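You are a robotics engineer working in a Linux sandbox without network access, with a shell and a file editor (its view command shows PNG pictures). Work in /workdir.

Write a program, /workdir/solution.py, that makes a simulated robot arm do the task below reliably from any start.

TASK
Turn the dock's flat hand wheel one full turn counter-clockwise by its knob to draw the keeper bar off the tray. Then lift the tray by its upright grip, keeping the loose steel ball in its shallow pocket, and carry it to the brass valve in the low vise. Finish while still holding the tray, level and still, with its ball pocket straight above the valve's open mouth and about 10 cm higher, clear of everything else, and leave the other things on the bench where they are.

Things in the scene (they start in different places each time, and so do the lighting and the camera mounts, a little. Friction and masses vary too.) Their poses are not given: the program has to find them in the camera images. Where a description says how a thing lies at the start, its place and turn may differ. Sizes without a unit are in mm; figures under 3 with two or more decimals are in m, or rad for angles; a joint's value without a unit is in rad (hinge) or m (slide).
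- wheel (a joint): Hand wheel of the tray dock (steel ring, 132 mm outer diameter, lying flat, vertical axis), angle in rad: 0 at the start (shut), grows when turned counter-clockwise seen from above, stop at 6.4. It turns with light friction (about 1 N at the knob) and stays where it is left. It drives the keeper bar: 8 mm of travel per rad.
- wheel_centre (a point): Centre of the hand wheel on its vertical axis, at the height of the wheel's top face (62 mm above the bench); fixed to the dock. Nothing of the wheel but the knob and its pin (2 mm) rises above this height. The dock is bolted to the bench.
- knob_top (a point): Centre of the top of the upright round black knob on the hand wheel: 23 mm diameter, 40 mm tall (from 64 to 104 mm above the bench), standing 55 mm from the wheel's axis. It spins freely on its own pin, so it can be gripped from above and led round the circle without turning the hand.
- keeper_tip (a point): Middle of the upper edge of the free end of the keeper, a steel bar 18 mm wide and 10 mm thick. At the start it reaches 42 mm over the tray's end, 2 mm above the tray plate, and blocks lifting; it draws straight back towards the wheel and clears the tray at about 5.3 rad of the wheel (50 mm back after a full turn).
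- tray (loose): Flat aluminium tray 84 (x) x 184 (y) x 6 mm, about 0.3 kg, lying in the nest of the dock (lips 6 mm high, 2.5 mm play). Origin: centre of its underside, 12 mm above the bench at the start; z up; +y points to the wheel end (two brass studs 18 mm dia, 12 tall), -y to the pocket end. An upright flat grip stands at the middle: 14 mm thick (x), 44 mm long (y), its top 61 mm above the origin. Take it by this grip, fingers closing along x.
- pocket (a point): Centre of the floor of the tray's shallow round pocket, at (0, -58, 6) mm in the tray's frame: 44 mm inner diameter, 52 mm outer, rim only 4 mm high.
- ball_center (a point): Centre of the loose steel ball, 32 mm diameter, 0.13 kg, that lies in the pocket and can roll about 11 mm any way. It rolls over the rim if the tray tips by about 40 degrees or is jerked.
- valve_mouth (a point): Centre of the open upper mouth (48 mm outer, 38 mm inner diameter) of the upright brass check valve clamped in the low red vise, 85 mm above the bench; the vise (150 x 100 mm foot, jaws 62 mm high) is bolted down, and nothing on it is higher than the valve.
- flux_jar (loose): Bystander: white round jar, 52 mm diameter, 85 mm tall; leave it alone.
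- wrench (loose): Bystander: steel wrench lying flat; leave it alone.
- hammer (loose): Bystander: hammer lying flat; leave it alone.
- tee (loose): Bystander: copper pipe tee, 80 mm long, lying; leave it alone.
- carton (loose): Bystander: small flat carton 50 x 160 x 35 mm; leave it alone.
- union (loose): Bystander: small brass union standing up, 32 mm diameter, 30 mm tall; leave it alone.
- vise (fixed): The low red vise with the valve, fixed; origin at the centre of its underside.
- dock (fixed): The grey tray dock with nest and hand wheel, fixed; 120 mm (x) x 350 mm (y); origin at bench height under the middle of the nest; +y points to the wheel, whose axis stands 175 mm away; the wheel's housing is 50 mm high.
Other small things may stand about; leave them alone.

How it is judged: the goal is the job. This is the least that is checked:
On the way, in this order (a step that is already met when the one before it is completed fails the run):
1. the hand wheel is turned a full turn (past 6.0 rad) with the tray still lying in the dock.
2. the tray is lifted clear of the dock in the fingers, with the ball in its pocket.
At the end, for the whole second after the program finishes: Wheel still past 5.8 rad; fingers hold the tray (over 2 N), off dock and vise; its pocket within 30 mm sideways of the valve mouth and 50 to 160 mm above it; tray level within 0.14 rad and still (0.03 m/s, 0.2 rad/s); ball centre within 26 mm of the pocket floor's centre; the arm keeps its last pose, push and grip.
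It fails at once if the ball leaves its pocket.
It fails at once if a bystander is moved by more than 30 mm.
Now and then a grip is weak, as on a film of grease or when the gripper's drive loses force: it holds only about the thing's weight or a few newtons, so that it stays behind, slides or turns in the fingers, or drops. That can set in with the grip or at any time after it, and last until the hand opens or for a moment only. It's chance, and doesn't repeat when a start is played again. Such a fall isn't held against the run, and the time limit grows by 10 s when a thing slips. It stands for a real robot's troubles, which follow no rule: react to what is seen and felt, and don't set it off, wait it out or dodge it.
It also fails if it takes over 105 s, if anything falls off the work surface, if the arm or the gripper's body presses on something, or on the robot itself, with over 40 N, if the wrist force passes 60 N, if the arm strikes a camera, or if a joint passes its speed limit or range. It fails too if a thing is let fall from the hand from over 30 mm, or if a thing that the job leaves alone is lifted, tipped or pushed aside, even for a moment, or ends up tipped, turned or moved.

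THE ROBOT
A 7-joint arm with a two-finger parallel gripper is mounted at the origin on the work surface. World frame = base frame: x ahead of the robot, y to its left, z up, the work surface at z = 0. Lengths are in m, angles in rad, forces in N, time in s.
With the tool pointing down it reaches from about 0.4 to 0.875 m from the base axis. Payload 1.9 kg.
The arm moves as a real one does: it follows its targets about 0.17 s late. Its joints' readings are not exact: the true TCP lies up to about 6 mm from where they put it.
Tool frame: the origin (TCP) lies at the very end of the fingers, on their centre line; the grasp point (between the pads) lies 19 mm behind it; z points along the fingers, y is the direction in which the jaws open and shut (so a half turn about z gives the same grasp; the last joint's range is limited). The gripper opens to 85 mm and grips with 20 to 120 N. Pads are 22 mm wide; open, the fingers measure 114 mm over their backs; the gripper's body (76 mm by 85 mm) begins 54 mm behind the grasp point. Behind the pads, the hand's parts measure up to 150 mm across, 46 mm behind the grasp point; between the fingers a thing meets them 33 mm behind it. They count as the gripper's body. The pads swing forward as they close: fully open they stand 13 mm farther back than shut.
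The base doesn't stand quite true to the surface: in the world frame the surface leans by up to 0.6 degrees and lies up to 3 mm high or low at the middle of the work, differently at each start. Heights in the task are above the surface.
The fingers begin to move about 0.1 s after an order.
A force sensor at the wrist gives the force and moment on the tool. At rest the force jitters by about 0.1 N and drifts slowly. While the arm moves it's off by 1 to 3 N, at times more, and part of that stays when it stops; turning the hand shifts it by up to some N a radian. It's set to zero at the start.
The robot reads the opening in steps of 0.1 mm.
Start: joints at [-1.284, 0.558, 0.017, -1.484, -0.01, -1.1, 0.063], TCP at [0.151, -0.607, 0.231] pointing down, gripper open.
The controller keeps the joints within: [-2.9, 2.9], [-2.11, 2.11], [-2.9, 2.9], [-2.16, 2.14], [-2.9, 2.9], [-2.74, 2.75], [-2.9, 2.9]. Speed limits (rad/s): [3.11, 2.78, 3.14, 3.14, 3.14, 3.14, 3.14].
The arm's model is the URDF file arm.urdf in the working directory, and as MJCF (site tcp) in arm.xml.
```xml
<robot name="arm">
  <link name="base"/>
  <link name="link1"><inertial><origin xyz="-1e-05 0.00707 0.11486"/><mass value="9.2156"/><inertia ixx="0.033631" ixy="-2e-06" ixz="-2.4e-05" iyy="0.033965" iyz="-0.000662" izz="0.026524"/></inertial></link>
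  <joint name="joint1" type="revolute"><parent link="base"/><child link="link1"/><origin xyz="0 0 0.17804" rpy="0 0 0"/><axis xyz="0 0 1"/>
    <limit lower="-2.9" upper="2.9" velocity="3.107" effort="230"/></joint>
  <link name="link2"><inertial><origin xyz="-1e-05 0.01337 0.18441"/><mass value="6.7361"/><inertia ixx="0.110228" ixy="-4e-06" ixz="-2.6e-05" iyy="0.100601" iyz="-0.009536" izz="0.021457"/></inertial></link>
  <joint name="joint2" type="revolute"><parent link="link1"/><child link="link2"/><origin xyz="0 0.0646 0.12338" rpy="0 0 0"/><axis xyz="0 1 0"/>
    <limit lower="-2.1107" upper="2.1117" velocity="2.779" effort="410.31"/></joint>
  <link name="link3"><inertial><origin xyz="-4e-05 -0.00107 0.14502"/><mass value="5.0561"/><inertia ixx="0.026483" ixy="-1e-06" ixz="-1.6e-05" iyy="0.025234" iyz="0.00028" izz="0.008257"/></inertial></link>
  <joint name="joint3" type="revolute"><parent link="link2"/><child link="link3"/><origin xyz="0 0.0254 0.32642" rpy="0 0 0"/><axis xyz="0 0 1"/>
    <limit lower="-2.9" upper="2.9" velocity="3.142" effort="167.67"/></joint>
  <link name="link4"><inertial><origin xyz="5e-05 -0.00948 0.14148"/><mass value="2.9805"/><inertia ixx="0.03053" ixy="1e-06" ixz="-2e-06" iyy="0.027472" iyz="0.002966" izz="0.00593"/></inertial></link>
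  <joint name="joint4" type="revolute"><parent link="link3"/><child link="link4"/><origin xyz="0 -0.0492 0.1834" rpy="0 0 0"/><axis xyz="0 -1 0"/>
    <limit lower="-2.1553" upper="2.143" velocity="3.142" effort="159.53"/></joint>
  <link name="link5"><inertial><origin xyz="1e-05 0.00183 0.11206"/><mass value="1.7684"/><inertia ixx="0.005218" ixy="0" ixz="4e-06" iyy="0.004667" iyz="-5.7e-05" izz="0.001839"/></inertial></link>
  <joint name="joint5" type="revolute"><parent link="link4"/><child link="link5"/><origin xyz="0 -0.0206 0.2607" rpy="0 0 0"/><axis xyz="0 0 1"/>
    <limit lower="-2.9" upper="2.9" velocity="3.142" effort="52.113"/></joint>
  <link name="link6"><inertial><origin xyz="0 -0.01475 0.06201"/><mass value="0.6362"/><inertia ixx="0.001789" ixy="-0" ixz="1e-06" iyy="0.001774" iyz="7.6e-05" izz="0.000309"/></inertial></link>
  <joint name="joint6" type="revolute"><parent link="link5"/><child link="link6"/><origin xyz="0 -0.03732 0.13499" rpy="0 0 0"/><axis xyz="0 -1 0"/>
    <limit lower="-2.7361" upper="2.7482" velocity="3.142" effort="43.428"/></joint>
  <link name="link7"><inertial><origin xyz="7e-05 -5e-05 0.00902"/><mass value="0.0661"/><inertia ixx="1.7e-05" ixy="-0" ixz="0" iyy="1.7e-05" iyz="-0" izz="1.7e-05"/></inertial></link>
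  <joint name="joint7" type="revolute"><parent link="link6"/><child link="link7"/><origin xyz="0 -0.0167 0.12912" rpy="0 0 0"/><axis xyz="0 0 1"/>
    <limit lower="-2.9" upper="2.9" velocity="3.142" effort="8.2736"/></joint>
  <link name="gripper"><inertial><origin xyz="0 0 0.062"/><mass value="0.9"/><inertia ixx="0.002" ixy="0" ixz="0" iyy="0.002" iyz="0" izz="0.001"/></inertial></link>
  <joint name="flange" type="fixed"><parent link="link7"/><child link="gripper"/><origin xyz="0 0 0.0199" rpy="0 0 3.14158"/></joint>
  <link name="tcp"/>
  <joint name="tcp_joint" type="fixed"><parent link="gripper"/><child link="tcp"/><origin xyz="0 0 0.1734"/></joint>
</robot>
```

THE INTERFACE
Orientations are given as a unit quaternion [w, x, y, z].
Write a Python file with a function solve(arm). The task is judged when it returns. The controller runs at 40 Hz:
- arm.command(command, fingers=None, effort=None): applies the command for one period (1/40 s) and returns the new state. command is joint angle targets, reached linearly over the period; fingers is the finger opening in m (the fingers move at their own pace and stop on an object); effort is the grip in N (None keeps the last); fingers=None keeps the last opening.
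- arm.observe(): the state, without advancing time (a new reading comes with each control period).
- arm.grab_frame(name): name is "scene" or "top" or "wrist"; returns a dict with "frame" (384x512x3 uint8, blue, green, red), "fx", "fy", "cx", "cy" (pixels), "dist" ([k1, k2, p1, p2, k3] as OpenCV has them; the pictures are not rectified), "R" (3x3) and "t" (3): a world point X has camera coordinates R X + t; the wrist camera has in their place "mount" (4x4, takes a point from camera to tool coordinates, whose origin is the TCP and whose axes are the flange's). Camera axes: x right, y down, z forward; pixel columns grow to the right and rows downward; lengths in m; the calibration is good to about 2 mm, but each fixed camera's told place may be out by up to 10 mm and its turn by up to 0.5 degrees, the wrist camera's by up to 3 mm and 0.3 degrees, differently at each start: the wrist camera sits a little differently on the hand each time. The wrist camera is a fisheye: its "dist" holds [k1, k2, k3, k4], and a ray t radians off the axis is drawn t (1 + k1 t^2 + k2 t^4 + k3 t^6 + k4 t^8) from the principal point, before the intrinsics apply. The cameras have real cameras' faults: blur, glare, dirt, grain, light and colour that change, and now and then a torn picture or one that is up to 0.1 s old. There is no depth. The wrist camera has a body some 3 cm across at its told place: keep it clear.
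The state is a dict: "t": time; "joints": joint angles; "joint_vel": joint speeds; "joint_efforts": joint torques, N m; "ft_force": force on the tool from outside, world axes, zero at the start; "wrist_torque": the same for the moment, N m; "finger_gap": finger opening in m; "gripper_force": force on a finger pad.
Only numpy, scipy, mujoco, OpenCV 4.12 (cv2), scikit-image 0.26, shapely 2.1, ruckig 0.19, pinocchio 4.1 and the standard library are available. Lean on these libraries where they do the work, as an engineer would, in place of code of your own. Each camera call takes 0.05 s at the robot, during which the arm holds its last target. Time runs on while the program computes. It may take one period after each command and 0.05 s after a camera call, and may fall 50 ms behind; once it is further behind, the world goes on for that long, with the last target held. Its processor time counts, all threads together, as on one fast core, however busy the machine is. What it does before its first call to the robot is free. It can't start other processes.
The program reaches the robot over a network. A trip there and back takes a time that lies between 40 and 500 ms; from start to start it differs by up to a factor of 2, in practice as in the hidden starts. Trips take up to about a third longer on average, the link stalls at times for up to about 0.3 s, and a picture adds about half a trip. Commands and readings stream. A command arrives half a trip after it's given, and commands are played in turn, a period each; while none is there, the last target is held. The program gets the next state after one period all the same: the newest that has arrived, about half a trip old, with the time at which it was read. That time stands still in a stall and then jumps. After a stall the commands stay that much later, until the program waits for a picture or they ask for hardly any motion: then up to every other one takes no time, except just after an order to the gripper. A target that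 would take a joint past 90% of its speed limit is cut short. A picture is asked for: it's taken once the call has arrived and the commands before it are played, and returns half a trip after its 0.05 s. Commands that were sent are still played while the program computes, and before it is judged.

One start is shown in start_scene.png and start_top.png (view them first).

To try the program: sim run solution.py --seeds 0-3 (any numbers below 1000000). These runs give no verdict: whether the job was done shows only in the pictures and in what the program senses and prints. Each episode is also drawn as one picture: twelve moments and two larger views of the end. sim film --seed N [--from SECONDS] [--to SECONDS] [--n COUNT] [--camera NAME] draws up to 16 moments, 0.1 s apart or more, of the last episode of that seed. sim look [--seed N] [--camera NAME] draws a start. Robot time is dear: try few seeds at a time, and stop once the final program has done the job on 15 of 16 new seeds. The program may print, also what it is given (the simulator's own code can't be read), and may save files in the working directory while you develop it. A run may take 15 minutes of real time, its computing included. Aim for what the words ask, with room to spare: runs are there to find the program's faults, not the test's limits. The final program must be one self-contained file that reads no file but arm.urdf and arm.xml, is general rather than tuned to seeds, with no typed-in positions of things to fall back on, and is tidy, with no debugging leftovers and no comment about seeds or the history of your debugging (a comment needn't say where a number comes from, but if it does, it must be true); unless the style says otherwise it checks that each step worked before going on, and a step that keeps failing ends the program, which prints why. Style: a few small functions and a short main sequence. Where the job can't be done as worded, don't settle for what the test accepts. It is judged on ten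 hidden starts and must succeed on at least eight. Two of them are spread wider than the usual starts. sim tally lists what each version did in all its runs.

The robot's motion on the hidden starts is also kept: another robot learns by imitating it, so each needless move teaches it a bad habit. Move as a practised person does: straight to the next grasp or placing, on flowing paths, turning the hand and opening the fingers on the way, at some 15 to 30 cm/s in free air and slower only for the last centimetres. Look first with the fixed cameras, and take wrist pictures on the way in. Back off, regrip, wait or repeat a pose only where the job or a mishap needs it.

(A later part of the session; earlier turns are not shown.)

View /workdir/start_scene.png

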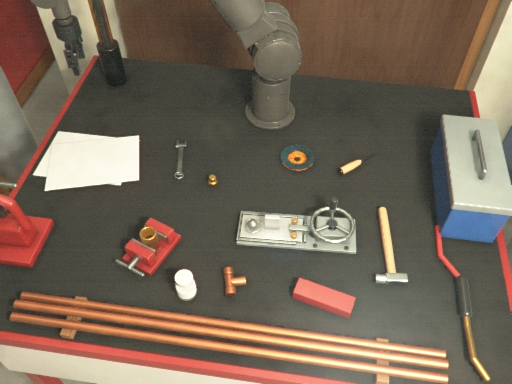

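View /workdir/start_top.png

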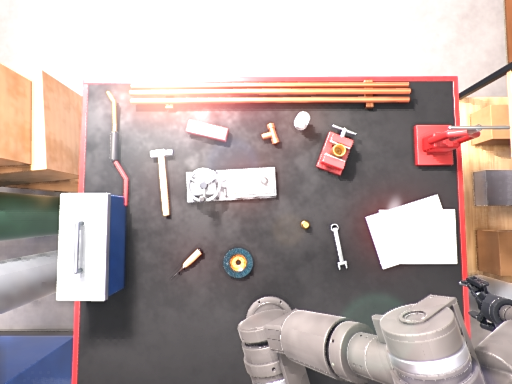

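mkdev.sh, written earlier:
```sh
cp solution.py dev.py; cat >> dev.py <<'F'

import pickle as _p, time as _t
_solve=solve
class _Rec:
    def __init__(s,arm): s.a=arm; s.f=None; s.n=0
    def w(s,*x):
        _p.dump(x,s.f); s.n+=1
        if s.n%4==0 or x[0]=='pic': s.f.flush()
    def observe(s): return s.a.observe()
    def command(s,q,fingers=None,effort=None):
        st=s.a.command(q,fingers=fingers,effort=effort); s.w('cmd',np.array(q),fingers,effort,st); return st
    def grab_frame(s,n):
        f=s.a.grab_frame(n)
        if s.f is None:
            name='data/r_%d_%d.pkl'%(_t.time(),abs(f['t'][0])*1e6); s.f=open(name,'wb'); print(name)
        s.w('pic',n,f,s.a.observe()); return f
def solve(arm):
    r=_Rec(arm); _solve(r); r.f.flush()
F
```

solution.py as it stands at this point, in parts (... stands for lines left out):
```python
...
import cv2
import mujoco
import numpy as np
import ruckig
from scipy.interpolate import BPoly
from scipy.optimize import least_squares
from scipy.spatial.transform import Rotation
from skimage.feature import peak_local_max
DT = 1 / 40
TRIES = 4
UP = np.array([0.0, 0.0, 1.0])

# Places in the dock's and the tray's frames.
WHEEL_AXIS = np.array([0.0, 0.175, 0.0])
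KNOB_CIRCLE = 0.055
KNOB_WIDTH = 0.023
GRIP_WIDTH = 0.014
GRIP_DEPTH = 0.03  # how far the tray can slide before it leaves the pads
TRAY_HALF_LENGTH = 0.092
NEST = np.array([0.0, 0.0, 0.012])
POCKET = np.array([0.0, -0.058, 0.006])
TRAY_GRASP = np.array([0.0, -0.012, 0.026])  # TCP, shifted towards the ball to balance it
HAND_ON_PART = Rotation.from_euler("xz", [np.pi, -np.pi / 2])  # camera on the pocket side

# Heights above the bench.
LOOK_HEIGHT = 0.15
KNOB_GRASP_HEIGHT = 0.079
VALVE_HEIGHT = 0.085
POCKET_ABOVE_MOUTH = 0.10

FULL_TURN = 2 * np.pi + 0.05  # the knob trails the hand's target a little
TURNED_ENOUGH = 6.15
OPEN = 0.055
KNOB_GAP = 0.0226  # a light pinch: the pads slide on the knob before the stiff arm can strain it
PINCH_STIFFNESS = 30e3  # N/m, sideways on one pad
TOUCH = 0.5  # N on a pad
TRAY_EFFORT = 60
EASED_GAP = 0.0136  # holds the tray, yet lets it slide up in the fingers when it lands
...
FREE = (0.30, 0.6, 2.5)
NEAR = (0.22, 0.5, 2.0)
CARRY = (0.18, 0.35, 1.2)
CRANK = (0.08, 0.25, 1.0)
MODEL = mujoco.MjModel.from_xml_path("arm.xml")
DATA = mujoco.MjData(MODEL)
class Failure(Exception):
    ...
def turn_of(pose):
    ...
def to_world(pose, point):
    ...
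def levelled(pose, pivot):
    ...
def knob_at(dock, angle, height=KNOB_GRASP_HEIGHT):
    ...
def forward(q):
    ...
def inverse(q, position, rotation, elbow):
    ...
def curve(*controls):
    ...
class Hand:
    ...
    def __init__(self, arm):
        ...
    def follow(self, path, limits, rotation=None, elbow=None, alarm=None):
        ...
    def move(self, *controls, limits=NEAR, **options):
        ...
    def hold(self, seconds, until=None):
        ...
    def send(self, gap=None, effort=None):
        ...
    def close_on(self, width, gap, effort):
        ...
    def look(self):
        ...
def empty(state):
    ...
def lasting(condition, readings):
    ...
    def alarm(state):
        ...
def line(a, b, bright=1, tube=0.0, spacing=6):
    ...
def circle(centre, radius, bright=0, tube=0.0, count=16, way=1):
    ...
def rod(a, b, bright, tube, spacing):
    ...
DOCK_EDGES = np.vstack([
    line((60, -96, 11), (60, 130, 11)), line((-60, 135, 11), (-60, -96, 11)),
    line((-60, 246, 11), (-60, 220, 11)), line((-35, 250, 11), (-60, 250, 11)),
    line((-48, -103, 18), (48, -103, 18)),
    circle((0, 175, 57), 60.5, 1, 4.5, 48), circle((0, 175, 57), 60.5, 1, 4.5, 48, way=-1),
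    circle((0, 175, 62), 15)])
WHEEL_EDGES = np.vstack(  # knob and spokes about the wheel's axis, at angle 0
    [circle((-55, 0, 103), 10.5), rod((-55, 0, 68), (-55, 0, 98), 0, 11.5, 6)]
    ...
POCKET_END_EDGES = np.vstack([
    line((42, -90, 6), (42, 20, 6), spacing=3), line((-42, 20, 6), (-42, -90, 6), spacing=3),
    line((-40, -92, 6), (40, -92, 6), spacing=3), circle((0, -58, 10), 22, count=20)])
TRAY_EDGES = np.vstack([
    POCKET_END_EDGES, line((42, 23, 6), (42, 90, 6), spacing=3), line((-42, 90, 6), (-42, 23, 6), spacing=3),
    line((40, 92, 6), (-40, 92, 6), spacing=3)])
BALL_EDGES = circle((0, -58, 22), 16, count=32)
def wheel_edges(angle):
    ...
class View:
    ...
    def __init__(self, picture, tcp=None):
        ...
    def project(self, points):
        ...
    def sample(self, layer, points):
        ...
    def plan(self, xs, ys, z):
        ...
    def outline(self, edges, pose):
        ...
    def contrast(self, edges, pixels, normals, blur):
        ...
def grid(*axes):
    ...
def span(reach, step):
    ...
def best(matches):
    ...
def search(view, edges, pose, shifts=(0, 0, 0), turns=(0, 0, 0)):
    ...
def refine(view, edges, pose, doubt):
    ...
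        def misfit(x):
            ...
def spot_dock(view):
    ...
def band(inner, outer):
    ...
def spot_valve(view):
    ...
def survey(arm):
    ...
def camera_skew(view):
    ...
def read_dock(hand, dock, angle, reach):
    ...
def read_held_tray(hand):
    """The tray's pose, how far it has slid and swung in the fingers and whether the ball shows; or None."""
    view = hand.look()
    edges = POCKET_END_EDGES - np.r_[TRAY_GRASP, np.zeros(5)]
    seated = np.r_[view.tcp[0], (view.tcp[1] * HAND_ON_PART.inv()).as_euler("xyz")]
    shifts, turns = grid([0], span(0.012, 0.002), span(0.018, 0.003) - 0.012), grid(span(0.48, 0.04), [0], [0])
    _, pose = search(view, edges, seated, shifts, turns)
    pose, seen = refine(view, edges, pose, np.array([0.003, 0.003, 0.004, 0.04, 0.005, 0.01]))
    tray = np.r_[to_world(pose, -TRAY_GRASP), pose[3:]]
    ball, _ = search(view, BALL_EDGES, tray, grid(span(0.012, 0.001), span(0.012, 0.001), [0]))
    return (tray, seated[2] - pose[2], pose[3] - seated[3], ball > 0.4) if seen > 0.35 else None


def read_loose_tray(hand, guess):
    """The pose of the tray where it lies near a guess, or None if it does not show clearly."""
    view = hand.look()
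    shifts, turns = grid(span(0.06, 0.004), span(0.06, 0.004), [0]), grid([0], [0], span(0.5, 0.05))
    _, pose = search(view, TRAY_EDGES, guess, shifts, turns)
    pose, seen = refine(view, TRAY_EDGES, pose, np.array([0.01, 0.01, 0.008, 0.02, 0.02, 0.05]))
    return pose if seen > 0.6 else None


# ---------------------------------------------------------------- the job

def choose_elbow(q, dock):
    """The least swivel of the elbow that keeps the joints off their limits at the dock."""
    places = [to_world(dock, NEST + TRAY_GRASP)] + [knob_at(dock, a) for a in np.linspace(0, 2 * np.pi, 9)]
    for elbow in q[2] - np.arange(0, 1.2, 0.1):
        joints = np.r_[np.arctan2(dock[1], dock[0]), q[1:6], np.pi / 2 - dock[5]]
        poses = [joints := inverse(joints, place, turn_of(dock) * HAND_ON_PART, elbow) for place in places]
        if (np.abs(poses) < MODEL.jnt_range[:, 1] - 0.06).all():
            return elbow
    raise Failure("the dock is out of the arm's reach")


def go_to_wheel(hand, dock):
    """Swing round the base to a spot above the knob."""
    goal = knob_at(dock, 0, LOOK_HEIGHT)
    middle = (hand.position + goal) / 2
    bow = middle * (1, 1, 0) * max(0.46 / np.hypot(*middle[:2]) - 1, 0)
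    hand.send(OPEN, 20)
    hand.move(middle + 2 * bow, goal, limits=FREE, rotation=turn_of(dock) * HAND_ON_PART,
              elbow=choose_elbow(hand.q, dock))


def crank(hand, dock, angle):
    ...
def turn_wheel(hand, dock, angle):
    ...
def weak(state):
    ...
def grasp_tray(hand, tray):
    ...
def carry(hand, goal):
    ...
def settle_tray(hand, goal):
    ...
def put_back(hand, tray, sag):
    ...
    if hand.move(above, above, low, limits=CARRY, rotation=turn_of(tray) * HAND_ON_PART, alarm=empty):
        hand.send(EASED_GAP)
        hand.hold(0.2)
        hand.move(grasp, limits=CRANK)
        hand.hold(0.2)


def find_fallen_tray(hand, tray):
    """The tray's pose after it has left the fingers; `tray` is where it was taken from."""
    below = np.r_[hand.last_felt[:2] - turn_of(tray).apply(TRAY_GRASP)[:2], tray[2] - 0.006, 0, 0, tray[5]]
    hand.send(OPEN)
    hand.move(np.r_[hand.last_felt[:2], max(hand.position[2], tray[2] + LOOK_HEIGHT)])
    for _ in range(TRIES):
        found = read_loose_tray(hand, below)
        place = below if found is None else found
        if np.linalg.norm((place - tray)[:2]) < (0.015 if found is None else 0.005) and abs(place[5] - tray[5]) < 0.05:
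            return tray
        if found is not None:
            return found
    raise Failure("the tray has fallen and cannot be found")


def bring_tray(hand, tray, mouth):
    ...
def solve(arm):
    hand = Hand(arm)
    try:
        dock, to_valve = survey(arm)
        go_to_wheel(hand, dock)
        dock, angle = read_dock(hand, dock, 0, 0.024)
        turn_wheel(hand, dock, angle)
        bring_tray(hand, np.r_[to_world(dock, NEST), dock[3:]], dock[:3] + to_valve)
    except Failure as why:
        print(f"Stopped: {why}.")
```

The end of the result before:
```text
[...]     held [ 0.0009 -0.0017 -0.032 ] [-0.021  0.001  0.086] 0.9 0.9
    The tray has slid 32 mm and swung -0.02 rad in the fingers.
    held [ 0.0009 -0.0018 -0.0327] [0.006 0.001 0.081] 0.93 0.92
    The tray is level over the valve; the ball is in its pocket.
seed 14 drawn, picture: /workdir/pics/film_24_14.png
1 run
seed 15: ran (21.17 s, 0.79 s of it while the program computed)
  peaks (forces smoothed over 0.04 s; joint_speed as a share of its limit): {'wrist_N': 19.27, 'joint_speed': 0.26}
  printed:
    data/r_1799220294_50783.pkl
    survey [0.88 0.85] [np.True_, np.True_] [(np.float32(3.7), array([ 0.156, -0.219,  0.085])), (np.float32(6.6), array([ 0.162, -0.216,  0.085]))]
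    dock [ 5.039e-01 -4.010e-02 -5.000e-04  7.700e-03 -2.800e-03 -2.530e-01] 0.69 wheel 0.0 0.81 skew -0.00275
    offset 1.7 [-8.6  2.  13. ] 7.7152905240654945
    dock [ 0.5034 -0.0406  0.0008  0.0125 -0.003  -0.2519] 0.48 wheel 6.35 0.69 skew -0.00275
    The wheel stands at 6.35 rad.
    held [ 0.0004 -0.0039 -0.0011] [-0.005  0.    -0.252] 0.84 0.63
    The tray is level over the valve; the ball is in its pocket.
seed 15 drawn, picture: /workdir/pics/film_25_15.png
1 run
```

```bash
cd /workdir; python - <<'E'
s=open('work.py').read()
def rep(a,b):
    global s
    assert s.count(a)==1,a
    s=s.replace(a,b)
def block(start,end,new):
    global s
    a=s.index(start);b=s.index(end,a);s=s[:a]+new+s[b:]
rep("GRIP_DEPTH = 0.03 ","GRIP_DEPTH = 0.035 ")
rep("span(0.018, 0.003) - 0.012","span(0.021, 0.003) - 0.015")
block("def read_loose_tray","# -------",'''def read_loose_tray(hand, guess):
    """The pose of the tray where it lies, near a guess."""
    shifts, turns = grid(span(0.06, 0.004), span(0.06, 0.004), [0]), grid([0], [0], span(0.5, 0.05))
    for _ in range(TRIES):
        view = hand.look()
        _, pose = search(view, TRAY_EDGES, guess, shifts, turns)
        pose, seen = refine(view, TRAY_EDGES, pose, np.array([0.01, 0.01, 0.008, 0.02, 0.02, 0.05]))
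        print("loose", pose.round(4), round(seen, 2))  #DBG
        if seen > 0.6:
            return pose
    raise Failure("the tray has fallen and cannot be found")


''')
block("def choose_elbow","def crank",'''def goal_over(mouth, tray):
    """The level pose of the tray that has its pocket above the valve's mouth."""
    level = tray * (0, 0, 0, 0, 0, 1)
    return np.r_[mouth + POCKET_ABOVE_MOUTH * UP - to_world(level, POCKET), level[3:]]


def choose_elbow(q, dock, mouth):
    """The least swivel of the elbow that keeps the joints off their limits through the job."""
    grasp, end = to_world(dock, NEST + TRAY_GRASP), to_world(goal_over(mouth, dock), TRAY_GRASP)
    places = [*(knob_at(dock, a) for a in np.linspace(0, 2 * np.pi, 9)), grasp,
              *np.linspace(np.r_[grasp[:2], end[2]], end, 4)]
    for elbow in q[2] - np.arange(0, 1.2, 0.1):
        joints = np.r_[np.arctan2(dock[1], dock[0]), q[1:6], np.pi / 2 - dock[5]]
        poses = [joints := inverse(joints, place, turn_of(dock) * HAND_ON_PART, elbow) for place in places]
        if (np.abs(poses) < MODEL.jnt_range[:, 1] - 0.06).all():
            return elbow
    raise Failure("the dock or the valve is out of the arm's reach")


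def go_to_wheel(hand, dock, elbow):
    """Swing round the base to a spot above the knob."""
    goal = knob_at(dock, 0, LOOK_HEIGHT)
    middle = (hand.position + goal) / 2
    bow = middle * (1, 1, 0) * max(BASE_CLEARANCE / np.hypot(*middle[:2]) - 1, 0)
    hand.send(OPEN, 20)
    hand.move(middle + 2 * bow, goal, limits=FREE, rotation=turn_of(dock) * HAND_ON_PART, elbow=elbow)


''')
rep("FULL_TURN = 2","BASE_CLEARANCE = 0.46\nFULL_TURN = 2")
rep("        go_to_wheel(hand, dock)\n","        go_to_wheel(hand, dock, choose_elbow(hand.q, dock, dock[:3] + to_valve))\n")
rep("        globals().update(HAND=hand, MOUTH=dock[:3] + to_valve)  #DBG\n","")
block("def find_fallen_tray","def solve",'''def find_fallen_tray(hand, tray, lifted):
    """The tray's pose once it is not in the fingers; `tray` is where the hand went to take it."""
    hand.send(OPEN)
    drift = (hand.last_felt - to_world(tray, TRAY_GRASP)) * (1, 1, 0)
    if lifted and np.linalg.norm(drift) < 0.015:
        hand.hold(0.3)
        return tray
    hand.move(np.r_[hand.last_felt[:2], max(hand.position[2], tray[2] + LOOK_HEIGHT)])
    return read_loose_tray(hand, np.r_[tray[:3] + drift - NEST / 2, 0, 0, tray[5]])


def bring_tray(hand, tray, mouth):
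    """Hold the tray with its pocket over the valve's mouth, taking it afresh after a slip."""
    for _ in range(TRIES):
        goal, grasped = goal_over(mouth, tray), grasp_tray(hand, tray)
        if grasped:
            done, sag = settle_tray(hand, goal) if carry(hand, goal) else (False, GRIP_DEPTH)
            if done:
                return
            if not empty(hand.state):
                print("The grip is weak: setting the tray down.")
                put_back(hand, tray, sag)
        if empty(hand.state):
            print("The tray is not in the fingers.")
            tray = find_fallen_tray(hand, tray, grasped)
        else:
            print("Opening the fingers to take a fresh grip.")
            hand.send(OPEN)
            hand.hold(2, lambda s: s["finger_gap"] > 2 * GRIP_WIDTH)
    raise Failure("the tray keeps slipping")


''')
open('work.py','w').write(s)
s=open('mkdev.sh').read()
s=s.replace("""if s.k==112: fingers=.0141
                if s.k==116: fingers=0.
                if 110<s.k<125: fake=60.""","""if s.z0 is not None and s.k==1: s.p0=forward(q)[0]
                if s.k>1 and s.done==0 and np.linalg.norm((forward(q)[0]-s.p0)[:2])>.205: fingers=.016; s.done=1; s.k=1000
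                if s.k==1008: fingers=0.
                if 1000<s.k<1020: fake=60.""")
open('mkdev.sh','w').write(s)
E
sh mkdev.sh; sim run injD.py --seeds 108; sim run injA.py --seeds 127
```

```text
seed 108: ran (28.99 s, 1.23 s of it while the program computed)
  peaks (forces smoothed over 0.04 s; joint_speed as a share of its limit): {'wrist_N': 34.86, 'joint_speed': 0.24}
  printed:
    data/r_1799220449_32377.pkl
    survey [0.73 0.83] [np.True_, np.True_] [(np.float32(8.1), array([-0.186, -0.423,  0.085])), (np.float32(6.3), array([-0.186, -0.425,  0.085]))]
    dock [ 0.6204  0.1007  0.0047  0.0101  0.0026 -0.2294] 0.67 wheel 0.04 0.73 skew -0.00025
    offset 2.79 [-21.5   5.7  22.1] 11.33659154176712
    dock [ 0.6197  0.1003  0.0041  0.0165 -0.0082 -0.2283] 0.62 wheel 6.27 0.66 skew -0.00025
    The wheel stands at 6.27 rad.
    The tray is not in the fingers.
    loose [ 0.5256 -0.1081  0.0033  0.0076 -0.0292 -0.2647] 0.84
    held [ 0.0002 -0.0009 -0.0015] [-0.008  0.001 -0.267] 0.88 0.46
    The tray is level over the valve; the ball is in its pocket.
seed 108 drawn, picture: /workdir/pics/film_26_108.png
1 run
seed 127: ran (31.31 s, 0.9 s of it while the program computed)
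  peaks (forces smoothed over 0.04 s; joint_speed as a share of its limit): {'wrist_N': 32.48, 'joint_speed': 0.29}
  printed:
    data/r_1799220569_33700.pkl
    survey [0.93 0.87] [np.True_, np.True_] [(np.float32(5.8), array([ 0.102, -0.257,  0.085])), (np.float32(3.6), array([ 0.101, -0.259,  0.085]))]
    dock [ 0.445   0.0396 -0.0031  0.0067 -0.0067  0.1164] 0.72 wheel 0.02 0.89 skew -0.00075
    offset 2.68 [-8.1 -1.1 15.4] 9.350964277982712
    Lost the knob near 3.4 rad.
    dock [ 0.4445  0.0389 -0.0021 -0.001  -0.0105  0.1217] 0.74 wheel 3.19 0.88 skew -0.00075
    offset 2.66 [-8.2 -1.3 16.7] 9.60399404168129
    dock [ 0.445   0.0407 -0.0033 -0.0047 -0.0087  0.1176] 0.65 wheel 6.27 0.82 skew -0.00075
    The wheel stands at 6.27 rad.
    The tray is not in the fingers.
    held [ 0.001  -0.0023 -0.0015] [-0.021  0.     0.117] 0.86 0.83
    The tray is level over the valve; the ball is in its pocket.
seed 127 drawn, picture: /workdir/pics/film_27_127.png
1 run
```

View /workdir/pics/film_26_108.png

```bash
cd /workdir; cat solution.py; wc -l solution.py; awk 'length>120' solution.py
```

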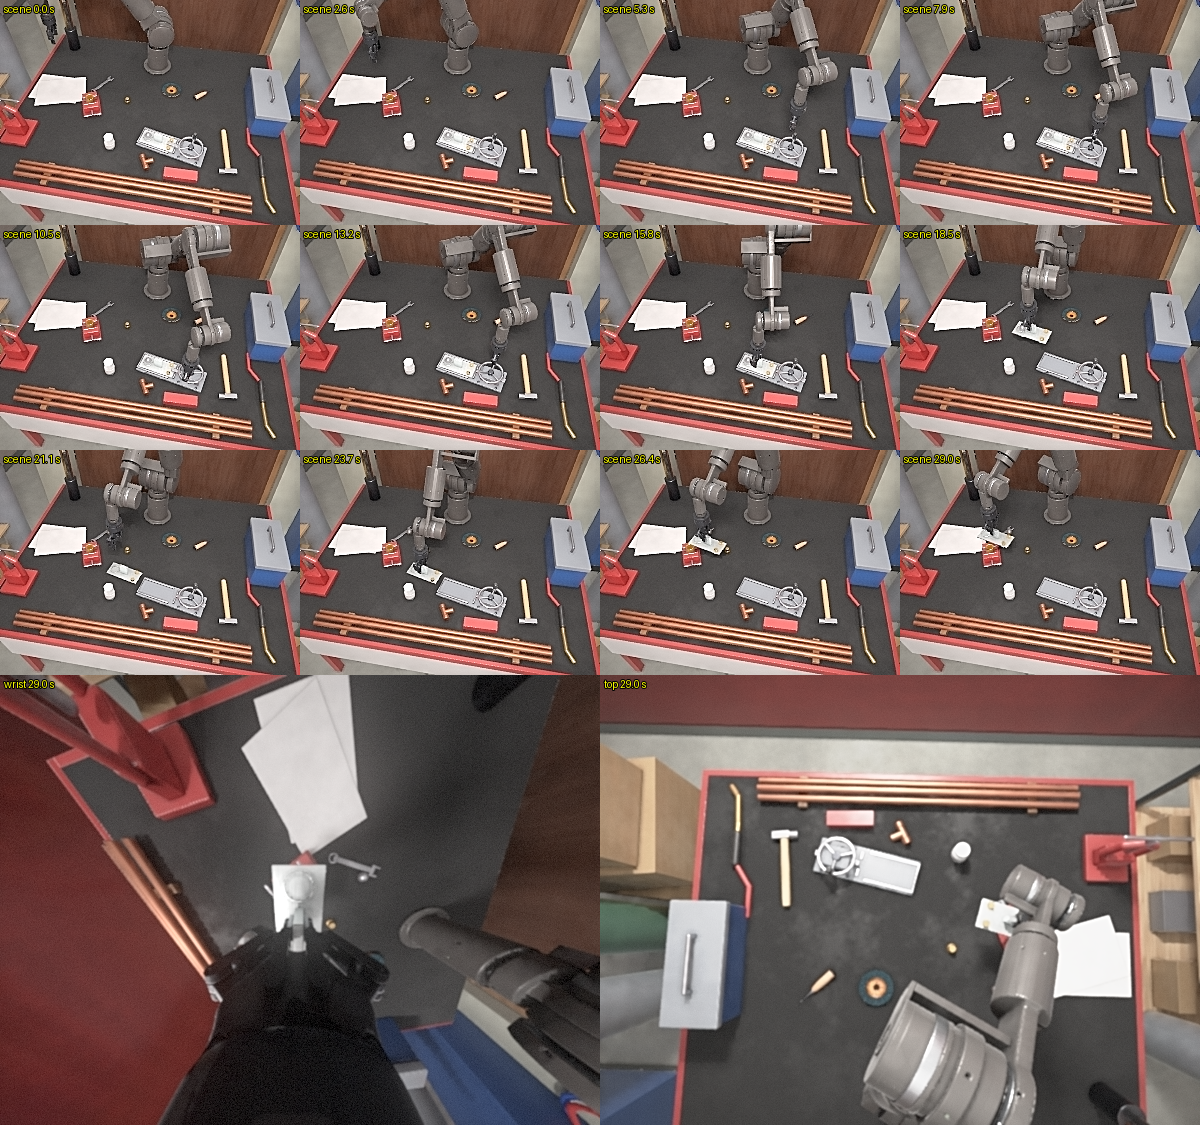

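```text
"""Wind the dock's keeper back, lift the tray and hold its ball pocket over the valve.

A pose is a vector (x, y, z, roll, pitch, yaw) in the world frame; lengths are in m.
"""
import cv2
import mujoco
import numpy as np
import ruckig
from scipy.interpolate import BPoly
from scipy.optimize import least_squares
from scipy.spatial.transform import Rotation
from skimage.feature import peak_local_max

DT = 1 / 40
TRIES = 4
UP = np.array([0.0, 0.0, 1.0])

# Places in the dock's and the tray's frames.
WHEEL_AXIS = np.array([0.0, 0.175, 0.0])
KNOB_CIRCLE = 0.055
KNOB_WIDTH = 0.023
GRIP_WIDTH = 0.014
GRIP_DEPTH = 0.035  # how far the tray can slide before it leaves the pads
TRAY_HALF_LENGTH = 0.092
NEST = np.array([0.0, 0.0, 0.012])
POCKET = np.array([0.0, -0.058, 0.006])
TRAY_GRASP = np.array([0.0, -0.012, 0.026])  # TCP, shifted towards the ball to balance it
HAND_ON_PART = Rotation.from_euler("xz", [np.pi, -np.pi / 2])  # camera on the pocket side

# Heights above the bench.
LOOK_HEIGHT = 0.15
KNOB_GRASP_HEIGHT = 0.079
VALVE_HEIGHT = 0.085
POCKET_ABOVE_MOUTH = 0.10

BASE_CLEARANCE = 0.46
FULL_TURN = 2 * np.pi + 0.05  # the knob trails the hand's target a little
TURNED_ENOUGH = 6.15
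OPEN = 0.055
KNOB_GAP = 0.0226  # a light pinch: the pads slide on the knob before the stiff arm can strain it
PINCH_STIFFNESS = 30e3  # N/m, sideways on one pad
TOUCH = 0.5  # N on a pad
TRAY_EFFORT = 60
EASED_GAP = 0.0136  # holds the tray, yet lets it slide up in the fingers when it lands

# Limits of speed, acceleration and jerk along a path.
FREE = (0.30, 0.6, 2.5)
NEAR = (0.22, 0.5, 2.0)
CARRY = (0.18, 0.35, 1.2)
CRANK = (0.08, 0.25, 1.0)

MODEL = mujoco.MjModel.from_xml_path("arm.xml")
DATA = mujoco.MjData(MODEL)


class Failure(Exception):
    """A step of the job could not be done."""


# ---------------------------------------------------------------- geometry and motion

def turn_of(pose):
    return Rotation.from_euler("xyz", pose[3:])


def to_world(pose, point):
    return pose[:3] + turn_of(pose).apply(point)


def levelled(pose, pivot):
    """The pose without its tilt, turned about a point of its own frame."""
    level = pose * (0, 0, 0, 0, 0, 1)
    return np.r_[to_world(pose, pivot) - to_world(level, pivot), level[3:]]


def knob_at(dock, angle, height=KNOB_GRASP_HEIGHT):
    return to_world(dock, WHEEL_AXIS + (-KNOB_CIRCLE * np.cos(angle), -KNOB_CIRCLE * np.sin(angle), height))


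def forward(q):
    """Position and rotation of the TCP."""
    DATA.qpos[:] = q
    mujoco.mj_kinematics(MODEL, DATA)
    return DATA.site_xpos[0].copy(), Rotation.from_matrix(DATA.site_xmat[0].reshape(3, 3))


def inverse(q, position, rotation, elbow):
    """Joint angles near q for a TCP pose, with the third joint fixed at `elbow`."""
    q, jacobian = q.copy(), np.zeros((6, 7))
    q[2] = elbow
    for _ in range(40):
        p, r = forward(q)
        error = np.r_[position - p, (rotation * r.inv()).as_rotvec()]
        if abs(error).max() < 2e-5:
            break
        mujoco.mj_comPos(MODEL, DATA)
        mujoco.mj_jacSite(MODEL, DATA, jacobian[:3], jacobian[3:], 0)
        jacobian[:, 2] = 0
        step = np.linalg.lstsq(jacobian, error, rcond=None)[0]
        q += step / max(1, abs(step).max() / 0.3)
    return q


def curve(*controls):
    """Points along the Bezier curve with these control points."""
    return BPoly(np.array(controls)[:, None], [0, 1])(np.linspace(0, 1, 200))


class Hand:
    """Streams smooth TCP motions to the arm and keeps the newest state."""

    def __init__(self, arm):
        self.arm, self.state, self.skew = arm, arm.observe(), None
        self.q = np.array(self.state["joints"])
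        self.position, self.rotation = forward(self.q)
        self.last_felt, self.progress = self.position, 0.0

    def follow(self, path, limits, rotation=None, elbow=None, alarm=None):
        """Run along the path, turning on the way. Brakes and returns False on alarm(state)."""
        along = np.r_[0, np.cumsum(np.linalg.norm(np.diff(path, axis=0), axis=1))]
        start, elbows = self.rotation, (self.q[2], self.q[2] if elbow is None else elbow)
        swing = np.zeros(3) if rotation is None else (rotation * start.inv()).as_rotvec()
        length = max(along[-1], 0.3 * np.linalg.norm(swing), 1e-4)
        timer, now, out = ruckig.Ruckig(1, DT), ruckig.InputParameter(1), ruckig.OutputParameter(1)
        now.max_velocity, now.max_acceleration, now.max_jerk = ([limit] for limit in limits)
        now.target_position = [length]
        calm, result = True, ruckig.Result.Working
        while result == ruckig.Result.Working:
            result = timer.update(now, out)
            out.pass_to_input(now)
            self.progress = share = min(out.new_position[0] / length, 1)
            self.position = np.array([np.interp(share * along[-1], along, axis) for axis in path.T])
            self.rotation = Rotation.from_rotvec(share * swing) * start
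            self.q = inverse(self.q, self.position, self.rotation, np.interp(share, (0, 1), elbows))
            self.send()
            if calm and alarm and alarm(self.state):
                calm, now.control_interface = False, ruckig.ControlInterface.Velocity
        return calm

    def move(self, *controls, limits=NEAR, **options):
        return self.follow(curve(self.position, *controls), limits, **options)

    def hold(self, seconds, until=None):
        """Keep the pose for a time, or until the state meets a condition (then return True)."""
        for _ in range(round(seconds / DT)):
            self.send()
            if until and until(self.state):
                return True
        return False

    def send(self, gap=None, effort=None):
        """One control period; notes where the hand was when it last felt a thing between its pads."""
        self.state = self.arm.command(self.q, fingers=gap, effort=effort)
        if self.state["gripper_force"] >= TOUCH and not empty(self.state):
            self.last_felt = forward(self.state["joints"])[0]

    def close_on(self, width, gap, effort):
        """Close the fingers until they rest on a thing this wide; returns the pad force, 0 on a miss."""
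        self.hold(0.15)
        self.send(gap, effort)
        self.hold(2, lasting(lambda s: s["finger_gap"] < width + 0.0015, 4))
        return self.state["gripper_force"] * (abs(self.state["finger_gap"] - width) < 0.003)

    def look(self):
        """A wrist picture, taken once the arm has caught up with its target."""
        self.hold(0.35)
        picture = self.arm.grab_frame("wrist")
        self.state = self.arm.observe()
        view = View(picture, forward(self.state["joints"]))
        if self.skew is None:
            self.skew = camera_skew(view)
        view.eye -= view.tcp[1].apply((0, self.skew, 0))
        return view


def empty(state):
    return state["finger_gap"] < GRIP_WIDTH - 0.004


def lasting(condition, readings):
    """An alarm that rings once the condition has held for some fresh readings in a row."""
    times = set()

    def alarm(state):
        times.add(state["t"])
        if not condition(state):
            times.clear()
        return len(times) >= readings
    return alarm


# ---------------------------------------------------------------- edge models
# One row per sample: point, direction, tube radius, and 1 where the part is brighter than
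# what lies beside the edge or 0 where either may be. The arguments are in mm.

def line(a, b, bright=1, tube=0.0, spacing=6):
    a, b = np.array(a, float), np.array(b, float)
    length = np.linalg.norm(b - a)
    shares = np.linspace(0, 1, int(length / spacing) + 1)
    return np.array([[*(a + (b - a) * s) / 1e3, *(b - a) / length, tube / 1e3, bright] for s in shares])


def circle(centre, radius, bright=0, tube=0.0, count=16, way=1):
    angles = np.arange(count) * 2 * np.pi / count
    return np.array([[*np.add(centre, (radius * c, radius * s, 0)) / 1e3, -way * s, way * c, 0, tube / 1e3, bright]
                     for c, s in zip(np.cos(angles), np.sin(angles))])


def rod(a, b, bright, tube, spacing):
    return np.vstack([line(a, b, bright, tube, spacing), line(b, a, bright, tube, spacing)])


DOCK_EDGES = np.vstack([
    line((60, -96, 11), (60, 130, 11)), line((-60, 135, 11), (-60, -96, 11)),
    line((-60, 246, 11), (-60, 220, 11)), line((-35, 250, 11), (-60, 250, 11)),
    line((-48, -103, 18), (48, -103, 18)),
    circle((0, 175, 57), 60.5, 1, 4.5, 48), circle((0, 175, 57), 60.5, 1, 4.5, 48, way=-1),
    circle((0, 175, 62), 15)])
WHEEL_EDGES = np.vstack(  # knob and spokes about the wheel's axis, at angle 0
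    [circle((-55, 0, 103), 10.5), rod((-55, 0, 68), (-55, 0, 98), 0, 11.5, 6)]
    + [rod((19 * np.cos(a), 19 * np.sin(a), 57), (49 * np.cos(a), 49 * np.sin(a), 57), 1, 3.5, 3)
       for a in np.radians([-60, 60, 180])])
POCKET_END_EDGES = np.vstack([
    line((42, -90, 6), (42, 20, 6), spacing=3), line((-42, 20, 6), (-42, -90, 6), spacing=3),
    line((-40, -92, 6), (40, -92, 6), spacing=3), circle((0, -58, 10), 22, count=20)])
TRAY_EDGES = np.vstack([
    POCKET_END_EDGES, line((42, 23, 6), (42, 90, 6), spacing=3), line((-42, 90, 6), (-42, 23, 6), spacing=3),
    line((40, 92, 6), (-40, 92, 6), spacing=3)])
BALL_EDGES = circle((0, -58, 22), 16, count=32)


def wheel_edges(angle):
    """The knob and spokes in the dock's frame."""
    spin, edges = Rotation.from_euler("z", angle), WHEEL_EDGES.copy()
    edges[:, :3] = spin.apply(edges[:, :3]) + WHEEL_AXIS
    edges[:, 3:6] = spin.apply(edges[:, 3:6])
    return edges


# ---------------------------------------------------------------- vision

class View:
    """A picture with its camera's geometry; `tcp` is the hand's pose for a wrist picture."""

    def __init__(self, picture, tcp=None):
        self.image, self.lens, self.tcp = picture["frame"], np.array(picture["dist"]), tcp
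        self.focal = np.array([picture["fx"], picture["fy"]])
        self.centre = np.array([picture["cx"], picture["cy"]])
        if tcp is None:
            self.axes = np.array(picture["R"]).T
            self.eye = -self.axes @ picture["t"]
        else:
            mount = np.array(picture["mount"])
            self.axes, self.eye = tcp[1].as_matrix() @ mount[:3, :3], tcp[0] + tcp[1].apply(mount[:3, 3])
        self.grey = np.sqrt(self.image.mean(2, dtype="f4") + 10)
        self.slopes = {blur: np.dstack(np.gradient(cv2.GaussianBlur(self.grey, (0, 0), blur))[::-1])
                       for blur in (0.8, 1.3)}

    def project(self, points):
        rays = ((points - self.eye) @ self.axes).reshape(-1, 3)
        if self.tcp is None:
            flat = cv2.projectPoints(rays, np.zeros(3), np.zeros(3), np.eye(3), self.lens)[0]
        else:
            flat = cv2.fisheye.distortPoints((rays[:, :2] / rays[:, 2:])[None], np.eye(3), self.lens)
        return flat.reshape(*points.shape[:-1], 2) * self.focal + self.centre

    def sample(self, layer, points):
        return cv2.remap(layer, self.project(points).astype("f4"), None, cv2.INTER_LINEAR)

    def plan(self, xs, ys, z):
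        """The picture's colours on a level grid."""
        return self.sample(self.image, grid(xs, ys, [z])[:, :, 0]).astype("f4")

    def outline(self, edges, pose):
        """World points, pixels and outward pixel normals of a model's edges."""
        points = to_world(pose, edges[:, :3])
        outward = np.cross(turn_of(pose).apply(edges[:, 3:6]), self.eye - points)
        outward /= np.linalg.norm(outward, axis=1, keepdims=True)
        points += edges[:, 6:7] * outward
        pixels = self.project(points)
        normals = self.project(points + 1e-4 * outward) - pixels
        return points, pixels, normals / np.linalg.norm(normals, axis=1, keepdims=True)

    def contrast(self, edges, pixels, normals, blur):
        """How strongly each edge shows, for rows of trial pixels."""
        slope = cv2.remap(self.slopes[blur], pixels.astype("f4"), None, cv2.INTER_LINEAR)
        drop = -(slope * normals).sum(-1)
        return np.where(edges[:, 7] > 0, drop, 0.7 * abs(drop))


def grid(*axes):
    return np.stack(np.meshgrid(*axes, indexing="ij"), -1)


def span(reach, step):
    return np.arange(-round(reach / step), round(reach / step) + 1) * step


def best(matches):
    return max(matches, key=lambda match: match[0])


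def search(view, edges, pose, shifts=(0, 0, 0), turns=(0, 0, 0)):
    """Score and pose of the best match among shifts (in the part's frame) and turns of a pose."""
    shifts = turn_of(pose).apply(np.reshape(shifts, (-1, 3)))
    found = []
    for turn in np.reshape(turns, (-1, 3)):
        points, _, normals = view.outline(edges, pose + np.r_[0, 0, 0, turn])
        contrast = view.contrast(edges, view.project(points + shifts[:, None]), normals, 1.3)
        scores = np.tanh(contrast / 0.25).mean(1)
        found.append((scores.max(), pose + np.r_[shifts[scores.argmax()], turn]))
    return best(found)


def refine(view, edges, pose, doubt):
    """Fit a nearly right pose to the picture's edges; also returns the share of edges seen."""
    change = np.zeros(7)  # in units of doubt; the last is the bloom of bright parts, in pixels
    for reach in (2.5, 1.5, 1.5):
        _, pixels, normals = view.outline(edges, pose + change[:6] * doubt)
        offsets = span(reach, 0.125)
        contrast = view.contrast(edges, pixels + offsets[:, None, None] * normals, normals, 0.8)
        found = offsets[contrast.argmax(0)]
        weight = np.tanh(contrast.max(0).clip(0) / 0.3) * (abs(found) < reach)
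        seen = pixels + found[:, None] * normals

        def misfit(x):
            gaps = ((view.outline(edges, pose + x[:6] * doubt)[1] - seen) * normals).sum(1)
            return weight * (gaps + 0.4 * x[6] * edges[:, 7]) / 0.4
        change = least_squares(lambda x: np.r_[np.arcsinh(1.5 * misfit(x)) / 1.5, x], change,
                               xtol=1e-2, ftol=1e-3, max_nfev=8).x
    return pose + change[:6] * doubt, np.mean((weight > 0.4) & (abs(misfit(change)) < 2))


def spot_dock(view):
    """Score and pose of the dock in a fixed camera: a pale plate with dark bench on every side."""
    xs, ys = np.arange(0.25, 0.95, 0.008), np.arange(-0.55, 0.65, 0.008)
    pale = np.sqrt(view.plan(xs, ys, 0.008).min(2))
    cells, found = grid(span(0.21, 0.008), span(0.21, 0.008)), []
    for yaw in np.radians(np.arange(-90, 90, 4)):
        x, y = cells @ (np.cos(yaw), np.sin(yaw)), cells @ (-np.sin(yaw), np.cos(yaw))
        steps = []
        for beyond, beside in [(s * x - 0.06, abs(y) < 0.175) for s in (1, -1)] + \
                              [(s * y - 0.175, abs(x) < 0.06) for s in (1, -1)]:
            inner, outer = (beside & (abs(beyond - middle) < 0.008) for middle in (-0.008, 0.008))
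            steps.append(cv2.filter2D(pale, -1, inner / inner.sum() - outer / outer.sum()))
        scores = np.min(steps, 0) + np.mean(steps, 0)
        found.append((scores.max(), *np.unravel_index(scores.argmax(), scores.shape), yaw))
    _, i, j, yaw = max(found)
    plates = [np.array([xs[i], ys[j], 0, 0, 0, yaw + flip]) for flip in (0, np.pi)]
    shifts, turns = grid(span(0.012, 0.003), span(0.012, 0.003), [0]), grid([0], [0], span(0.06, 0.02))
    return best(search(view, DOCK_EDGES, np.r_[to_world(plate, (0, -0.075, 0)), plate[3:]], shifts, turns)
                for plate in plates)


def band(inner, outer):
    """An averaging kernel shaped as a ring, for a grid of 5 mm."""
    radius = np.linalg.norm(grid(span(0.065, 0.005), span(0.065, 0.005)), axis=2)
    kernel = np.clip(np.minimum(radius - inner, outer - radius) / 0.005 + 0.5, 0, 1)
    return kernel / kernel.sum()


def spot_valve(view):
    """Score and place of the valve's mouth in a fixed camera: a bright rim on brass amid red paint."""
    xs, ys = np.arange(0.25, 0.9, 0.005), np.arange(-0.65, 0.65, 0.005)
    blue, green, red = cv2.split(cv2.GaussianBlur(view.plan(xs, ys, VALVE_HEIGHT), (0, 0), 0.7))
    brass = cv2.filter2D((green - blue).clip(0), -1, band(0, 0.024) - band(0.035, 0.06))
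    paint = cv2.filter2D((red - green - 1.5 * abs(green - blue)).clip(0), -1, band(0.028, 0.06))
    colour = (brass.clip(0) * paint.clip(0)) ** 0.25
    spokes, found = circle((0, 0, 0), 1e3, count=32)[:, :3], [(0, np.zeros(3))]
    for i, j in peak_local_max(colour, 8, num_peaks=4):
        centres = grid(xs[i] + span(0.02, 0.001), ys[j] + span(0.02, 0.001), [VALVE_HEIGHT]).reshape(-1, 1, 3)
        inside, rim, outside = (view.sample(view.image[..., 1].astype("f4"), centres + radius * spokes)
                                for radius in (0.015, 0.0215, 0.028))
        ridge = (np.tanh((rim - inside) / 12) + np.tanh((rim - outside) / 12)).mean(1) / 2
        found.append((colour[i, j] * ridge.max(), centres[ridge.argmax(), 0]))
    return best(found)


def survey(arm):
    """The dock's rough pose and the way from it to the valve, in which camera errors largely cancel.

    Glare can blind either camera, so the clearer one leads and the other counts where it agrees."""
    for _ in range(TRIES):
        views = [View(arm.grab_frame(name)) for name in ("top", "scene")]
        docks = [spot_dock(view) for view in views]
        dock_score, dock = best(docks)
        agrees = [np.linalg.norm(pose[:2] - dock[:2]) < 0.05 and abs(pose[5] - dock[5]) < 0.12 for _, pose in docks]
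        own_docks = [pose if agreed else dock for (_, pose), agreed in zip(docks, agrees)]
        ways = [(score, mouth - own[:3]) for (score, mouth), own in zip(map(spot_valve, views), own_docks)]
        valve_score, way = best(ways)
        if dock_score > 0.5 and valve_score > 2.3:
            return np.mean(own_docks, 0), np.mean([w for _, w in ways if np.linalg.norm(w - way) < 0.025], 0)
    raise Failure("the fixed cameras cannot make out the dock and the valve")


def camera_skew(view):
    """How far along the jaws' axis the wrist camera misplaces things, from the fingers' symmetry."""
    cells = grid([0.013], span(0.08, 0.0005), np.arange(-0.085, -0.004, 0.0005))[0]
    front = cv2.GaussianBlur(view.sample(view.grey, view.tcp[0] + cells @ view.tcp[1].as_matrix().T), (0, 0), 1.2)
    across, along = np.gradient(front)
    edges = (across + 1j * along) ** 2
    edges *= (abs(cells[..., 1]) > 0.02) / (abs(edges) + 0.02)
    shifts = range(-16, 17)
    return 0.00025 * max(shifts, key=lambda k: np.real(edges * np.roll(edges[::-1], k, 0)).sum())


def read_dock(hand, dock, angle, reach):
    """The dock's pose and the wheel's angle, each near a guess, from the wrist camera."""
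    shifts, turns = grid(span(reach, 0.003), span(reach, 0.003), [0]), grid([0], [0], span(3 * reach, 0.02))
    doubt = np.array([0.02, 0.02, 0.005, 0.005, 0.005, 0.05])
    for attempt in range(TRIES):
        if attempt > 1:  # not just a torn picture: get out of the glare
            spot = knob_at(dock, attempt * np.pi / 2, LOOK_HEIGHT + 0.01 * attempt)
            hand.move(np.r_[hand.position[:2], spot[2]], np.r_[hand.position[:2], spot[2]], spot)
        view = hand.look()
        pose, _ = refine(view, DOCK_EDGES, search(view, DOCK_EDGES, dock, shifts, turns)[1], doubt)
        score, turned = max((search(view, wheel_edges(a), pose)[0], a) for a in angle + span(0.96, 0.02))
        pose, seen = refine(view, np.vstack([DOCK_EDGES, wheel_edges(turned)]), pose, doubt)
        if seen > 0.4 and score > 0.2:
            return levelled(pose, WHEEL_AXIS + KNOB_GRASP_HEIGHT * UP), turned
    raise Failure("the wrist camera cannot make out the dock's wheel")


def read_held_tray(hand):
    """The tray's pose, how far it has slid and swung in the fingers and whether the ball shows; or None."""
    view = hand.look()
    edges = POCKET_END_EDGES - np.r_[TRAY_GRASP, np.zeros(5)]
    seated = np.r_[view.tcp[0], (view.tcp[1] * HAND_ON_PART.inv()).as_euler("xyz")]
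    shifts, turns = grid([0], span(0.012, 0.002), span(0.021, 0.003) - 0.015), grid(span(0.48, 0.04), [0], [0])
    _, pose = search(view, edges, seated, shifts, turns)
    pose, seen = refine(view, edges, pose, np.array([0.003, 0.003, 0.004, 0.04, 0.005, 0.01]))
    tray = np.r_[to_world(pose, -TRAY_GRASP), pose[3:]]
    ball, _ = search(view, BALL_EDGES, tray, grid(span(0.012, 0.001), span(0.012, 0.001), [0]))
    return (tray, seated[2] - pose[2], pose[3] - seated[3], ball > 0.4) if seen > 0.35 else None


def read_loose_tray(hand, guess):
    """The pose of the tray where it lies, near a guess."""
    shifts, turns = grid(span(0.06, 0.004), span(0.06, 0.004), [0]), grid([0], [0], span(0.5, 0.05))
    for _ in range(TRIES):
        view = hand.look()
        _, pose = search(view, TRAY_EDGES, guess, shifts, turns)
        pose, seen = refine(view, TRAY_EDGES, pose, np.array([0.01, 0.01, 0.008, 0.02, 0.02, 0.05]))
        if seen > 0.6:
            return pose
    raise Failure("the tray has fallen and cannot be found")


# ---------------------------------------------------------------- the job

def goal_over(mouth, tray):
    """The level pose of the tray that has its pocket above the valve's mouth."""
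    level = tray * (0, 0, 0, 0, 0, 1)
    return np.r_[mouth + POCKET_ABOVE_MOUTH * UP - to_world(level, POCKET), level[3:]]


def choose_elbow(q, dock, mouth):
    """The least swivel of the elbow that keeps the joints off their limits through the job."""
    grasp, end = to_world(dock, NEST + TRAY_GRASP), to_world(goal_over(mouth, dock), TRAY_GRASP)
    places = [*(knob_at(dock, a) for a in np.linspace(0, 2 * np.pi, 9)), grasp,
              *np.linspace(np.r_[grasp[:2], end[2]], end, 4)]
    for elbow in q[2] - np.arange(0, 1.2, 0.1):
        joints = np.r_[np.arctan2(dock[1], dock[0]), q[1:6], np.pi / 2 - dock[5]]
        poses = [joints := inverse(joints, place, turn_of(dock) * HAND_ON_PART, elbow) for place in places]
        if (np.abs(poses) < MODEL.jnt_range[:, 1] - 0.06).all():
            return elbow
    raise Failure("the dock or the valve is out of the arm's reach")


def go_to_wheel(hand, dock, elbow):
    """Swing round the base to a spot above the knob."""
    goal = knob_at(dock, 0, LOOK_HEIGHT)
    middle = (hand.position + goal) / 2
    bow = middle * (1, 1, 0) * max(BASE_CLEARANCE / np.hypot(*middle[:2]) - 1, 0)
    hand.send(OPEN, 20)
    hand.move(middle + 2 * bow, goal, limits=FREE, rotation=turn_of(dock) * HAND_ON_PART, elbow=elbow)


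def crank(hand, dock, angle):
    """Pinch the knob and lead it to the full turn; returns the angle at which it was last felt."""
    knob = knob_at(dock, angle)
    hand.move(np.r_[knob[:2], hand.position[2]], knob, rotation=turn_of(dock) * HAND_ON_PART)
    free = hand.state["ft_force"]
    if hand.close_on(KNOB_WIDTH, KNOB_GAP, 20) < TOUCH:
        return angle
    jaws = hand.rotation.apply((0, 1, 0))
    offset = forward(hand.state["joints"])[0] - knob + (hand.state["ft_force"] - free) / PINCH_STIFFNESS
    angles = np.linspace(angle, FULL_TURN, 200)
    path = np.array([knob_at(dock, a) for a in angles]) + (offset @ jaws) * jaws
    if hand.follow(path, CRANK, alarm=lasting(lambda s: s["gripper_force"] < TOUCH, 4)):
        return FULL_TURN
    recent = abs(angles - np.interp(hand.progress, (0, 1), (angle, FULL_TURN))) < np.pi
    return angles[recent][np.linalg.norm(path[recent] - hand.last_felt, axis=1).argmin()]


def turn_wheel(hand, dock, angle):
    """Turn the wheel a full turn, taking the knob again where it has slipped."""
    for _ in range(TRIES):
        reached = crank(hand, dock, angle)
        hand.hold(0.2)
        hand.send(OPEN)
        if reached < FULL_TURN:
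            print(f"Lost the knob near {reached:.1f} rad.")
            above = knob_at(dock, reached, LOOK_HEIGHT)
            hand.move(np.r_[hand.position[:2], above[2]], above)
        _, angle = read_dock(hand, dock, reached, 0.003)
        if angle > TURNED_ENOUGH:
            print(f"The wheel stands at {angle:.2f} rad.")
            return
    raise Failure("the wheel would not go round a full turn")


def weak(state):
    return state["gripper_force"] < TRAY_EFFORT / 3 or empty(state)


def grasp_tray(hand, tray):
    """Arc over to the tray's grip and close on it; True if the fingers hold it firmly."""
    grasp = hand.last_felt = to_world(tray, TRAY_GRASP)
    if np.linalg.norm(grasp - hand.position) > 0.003:
        height = max(hand.position[2], grasp[2] + 0.09)
        hand.move(np.r_[hand.position[:2], height], np.r_[grasp[:2], height], grasp,
                  rotation=turn_of(tray) * HAND_ON_PART)
    return hand.close_on(GRIP_WIDTH, 0.0, TRAY_EFFORT) > TRAY_EFFORT / 3


def carry(hand, goal):
    """Lift the tray straight out and bring it to the goal; False if the grip gives way."""
    end, rotation = to_world(goal, TRAY_GRASP), turn_of(goal) * HAND_ON_PART
    for _ in range(TRIES):
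        top = np.r_[hand.position[:2], end[2]]
        if hand.move(top, top, end, limits=CARRY, rotation=rotation, alarm=lasting(weak, 2)):
            return True
        if weak(hand.state):
            break
    return False


def settle_tray(hand, goal):
    """Check the tray at the goal and make up for a past slip; returns success and how far it sags."""
    before = None
    for _ in range(TRIES):
        sight = read_held_tray(hand)
        if weak(hand.state):
            return False, GRIP_DEPTH
        if sight is None:
            continue
        tray, slide, swing, ball = sight
        if before and (slide - before[0] > 0.004 or abs(swing - before[1]) > 0.06):
            return False, max(slide, 0) + TRAY_HALF_LENGTH * abs(swing)
        miss = to_world(tray, POCKET) - to_world(goal, POCKET)
        if np.hypot(*miss[:2]) < 0.012 and abs(miss[2]) < 0.009 and abs(tray[3]) < 0.07:
            print("The tray is level over the valve; the ball", "is in its pocket." if ball else "does not show.")
            return True, 0
        print(f"The tray has slid {slide * 1e3:.0f} mm and swung {swing:.2f} rad in the fingers.")
        before, righting = (slide, swing), turn_of(goal) * turn_of(tray).inv()
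        tcp, turn = forward(hand.state["joints"])
        hand.move(goal[:3] + righting.apply(tcp - tray[:3]), limits=CARRY, rotation=righting * turn)
    raise Failure("the fingers hold the tray over the valve, but the wrist camera cannot confirm its pose")


def put_back(hand, tray, sag):
    """Set a slipping tray down where it was taken from."""
    grasp = to_world(tray, TRAY_GRASP)
    above = np.r_[grasp[:2], hand.position[2]]
    low = grasp + min(sag + 0.008, above[2] - grasp[2]) * UP
    if hand.move(above, above, low, limits=CARRY, rotation=turn_of(tray) * HAND_ON_PART, alarm=empty):
        hand.send(EASED_GAP)
        hand.hold(0.2)
        hand.move(grasp, limits=CRANK)
        hand.hold(0.2)


def find_fallen_tray(hand, tray, lifted):
    """The tray's pose once it is not in the fingers; `tray` is where the hand went to take it."""
    hand.send(OPEN)
    drift = (hand.last_felt - to_world(tray, TRAY_GRASP)) * (1, 1, 0)
    if lifted and np.linalg.norm(drift) < 0.015:
        hand.hold(0.3)
        return tray
    hand.move(np.r_[hand.last_felt[:2], max(hand.position[2], tray[2] + LOOK_HEIGHT)])
    return read_loose_tray(hand, np.r_[tray[:3] + drift - NEST / 2, 0, 0, tray[5]])


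def bring_tray(hand, tray, mouth):
    """Hold the tray with its pocket over the valve's mouth, taking it afresh after a slip."""
    for _ in range(TRIES):
        goal, grasped = goal_over(mouth, tray), grasp_tray(hand, tray)
        if grasped:
            done, sag = settle_tray(hand, goal) if carry(hand, goal) else (False, GRIP_DEPTH)
            if done:
                return
            if not empty(hand.state):
                print("The grip is weak: setting the tray down.")
                put_back(hand, tray, sag)
        if empty(hand.state):
            print("The tray is not in the fingers.")
            tray = find_fallen_tray(hand, tray, grasped)
        else:
            print("Opening the fingers to take a fresh grip.")
            hand.send(OPEN)
            hand.hold(2, lambda s: s["finger_gap"] > 2 * GRIP_WIDTH)
    raise Failure("the tray keeps slipping")


def solve(arm):
    hand = Hand(arm)
    try:
        dock, to_valve = survey(arm)
        go_to_wheel(hand, dock, choose_elbow(hand.q, dock, dock[:3] + to_valve))
        dock, angle = read_dock(hand, dock, 0, 0.024)
        turn_wheel(hand, dock, angle)
        bring_tray(hand, np.r_[to_world(dock, NEST), dock[3:]], dock[:3] + to_valve)
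    except Failure as why:
        print(f"Stopped: {why}.")
615 solution.py
```

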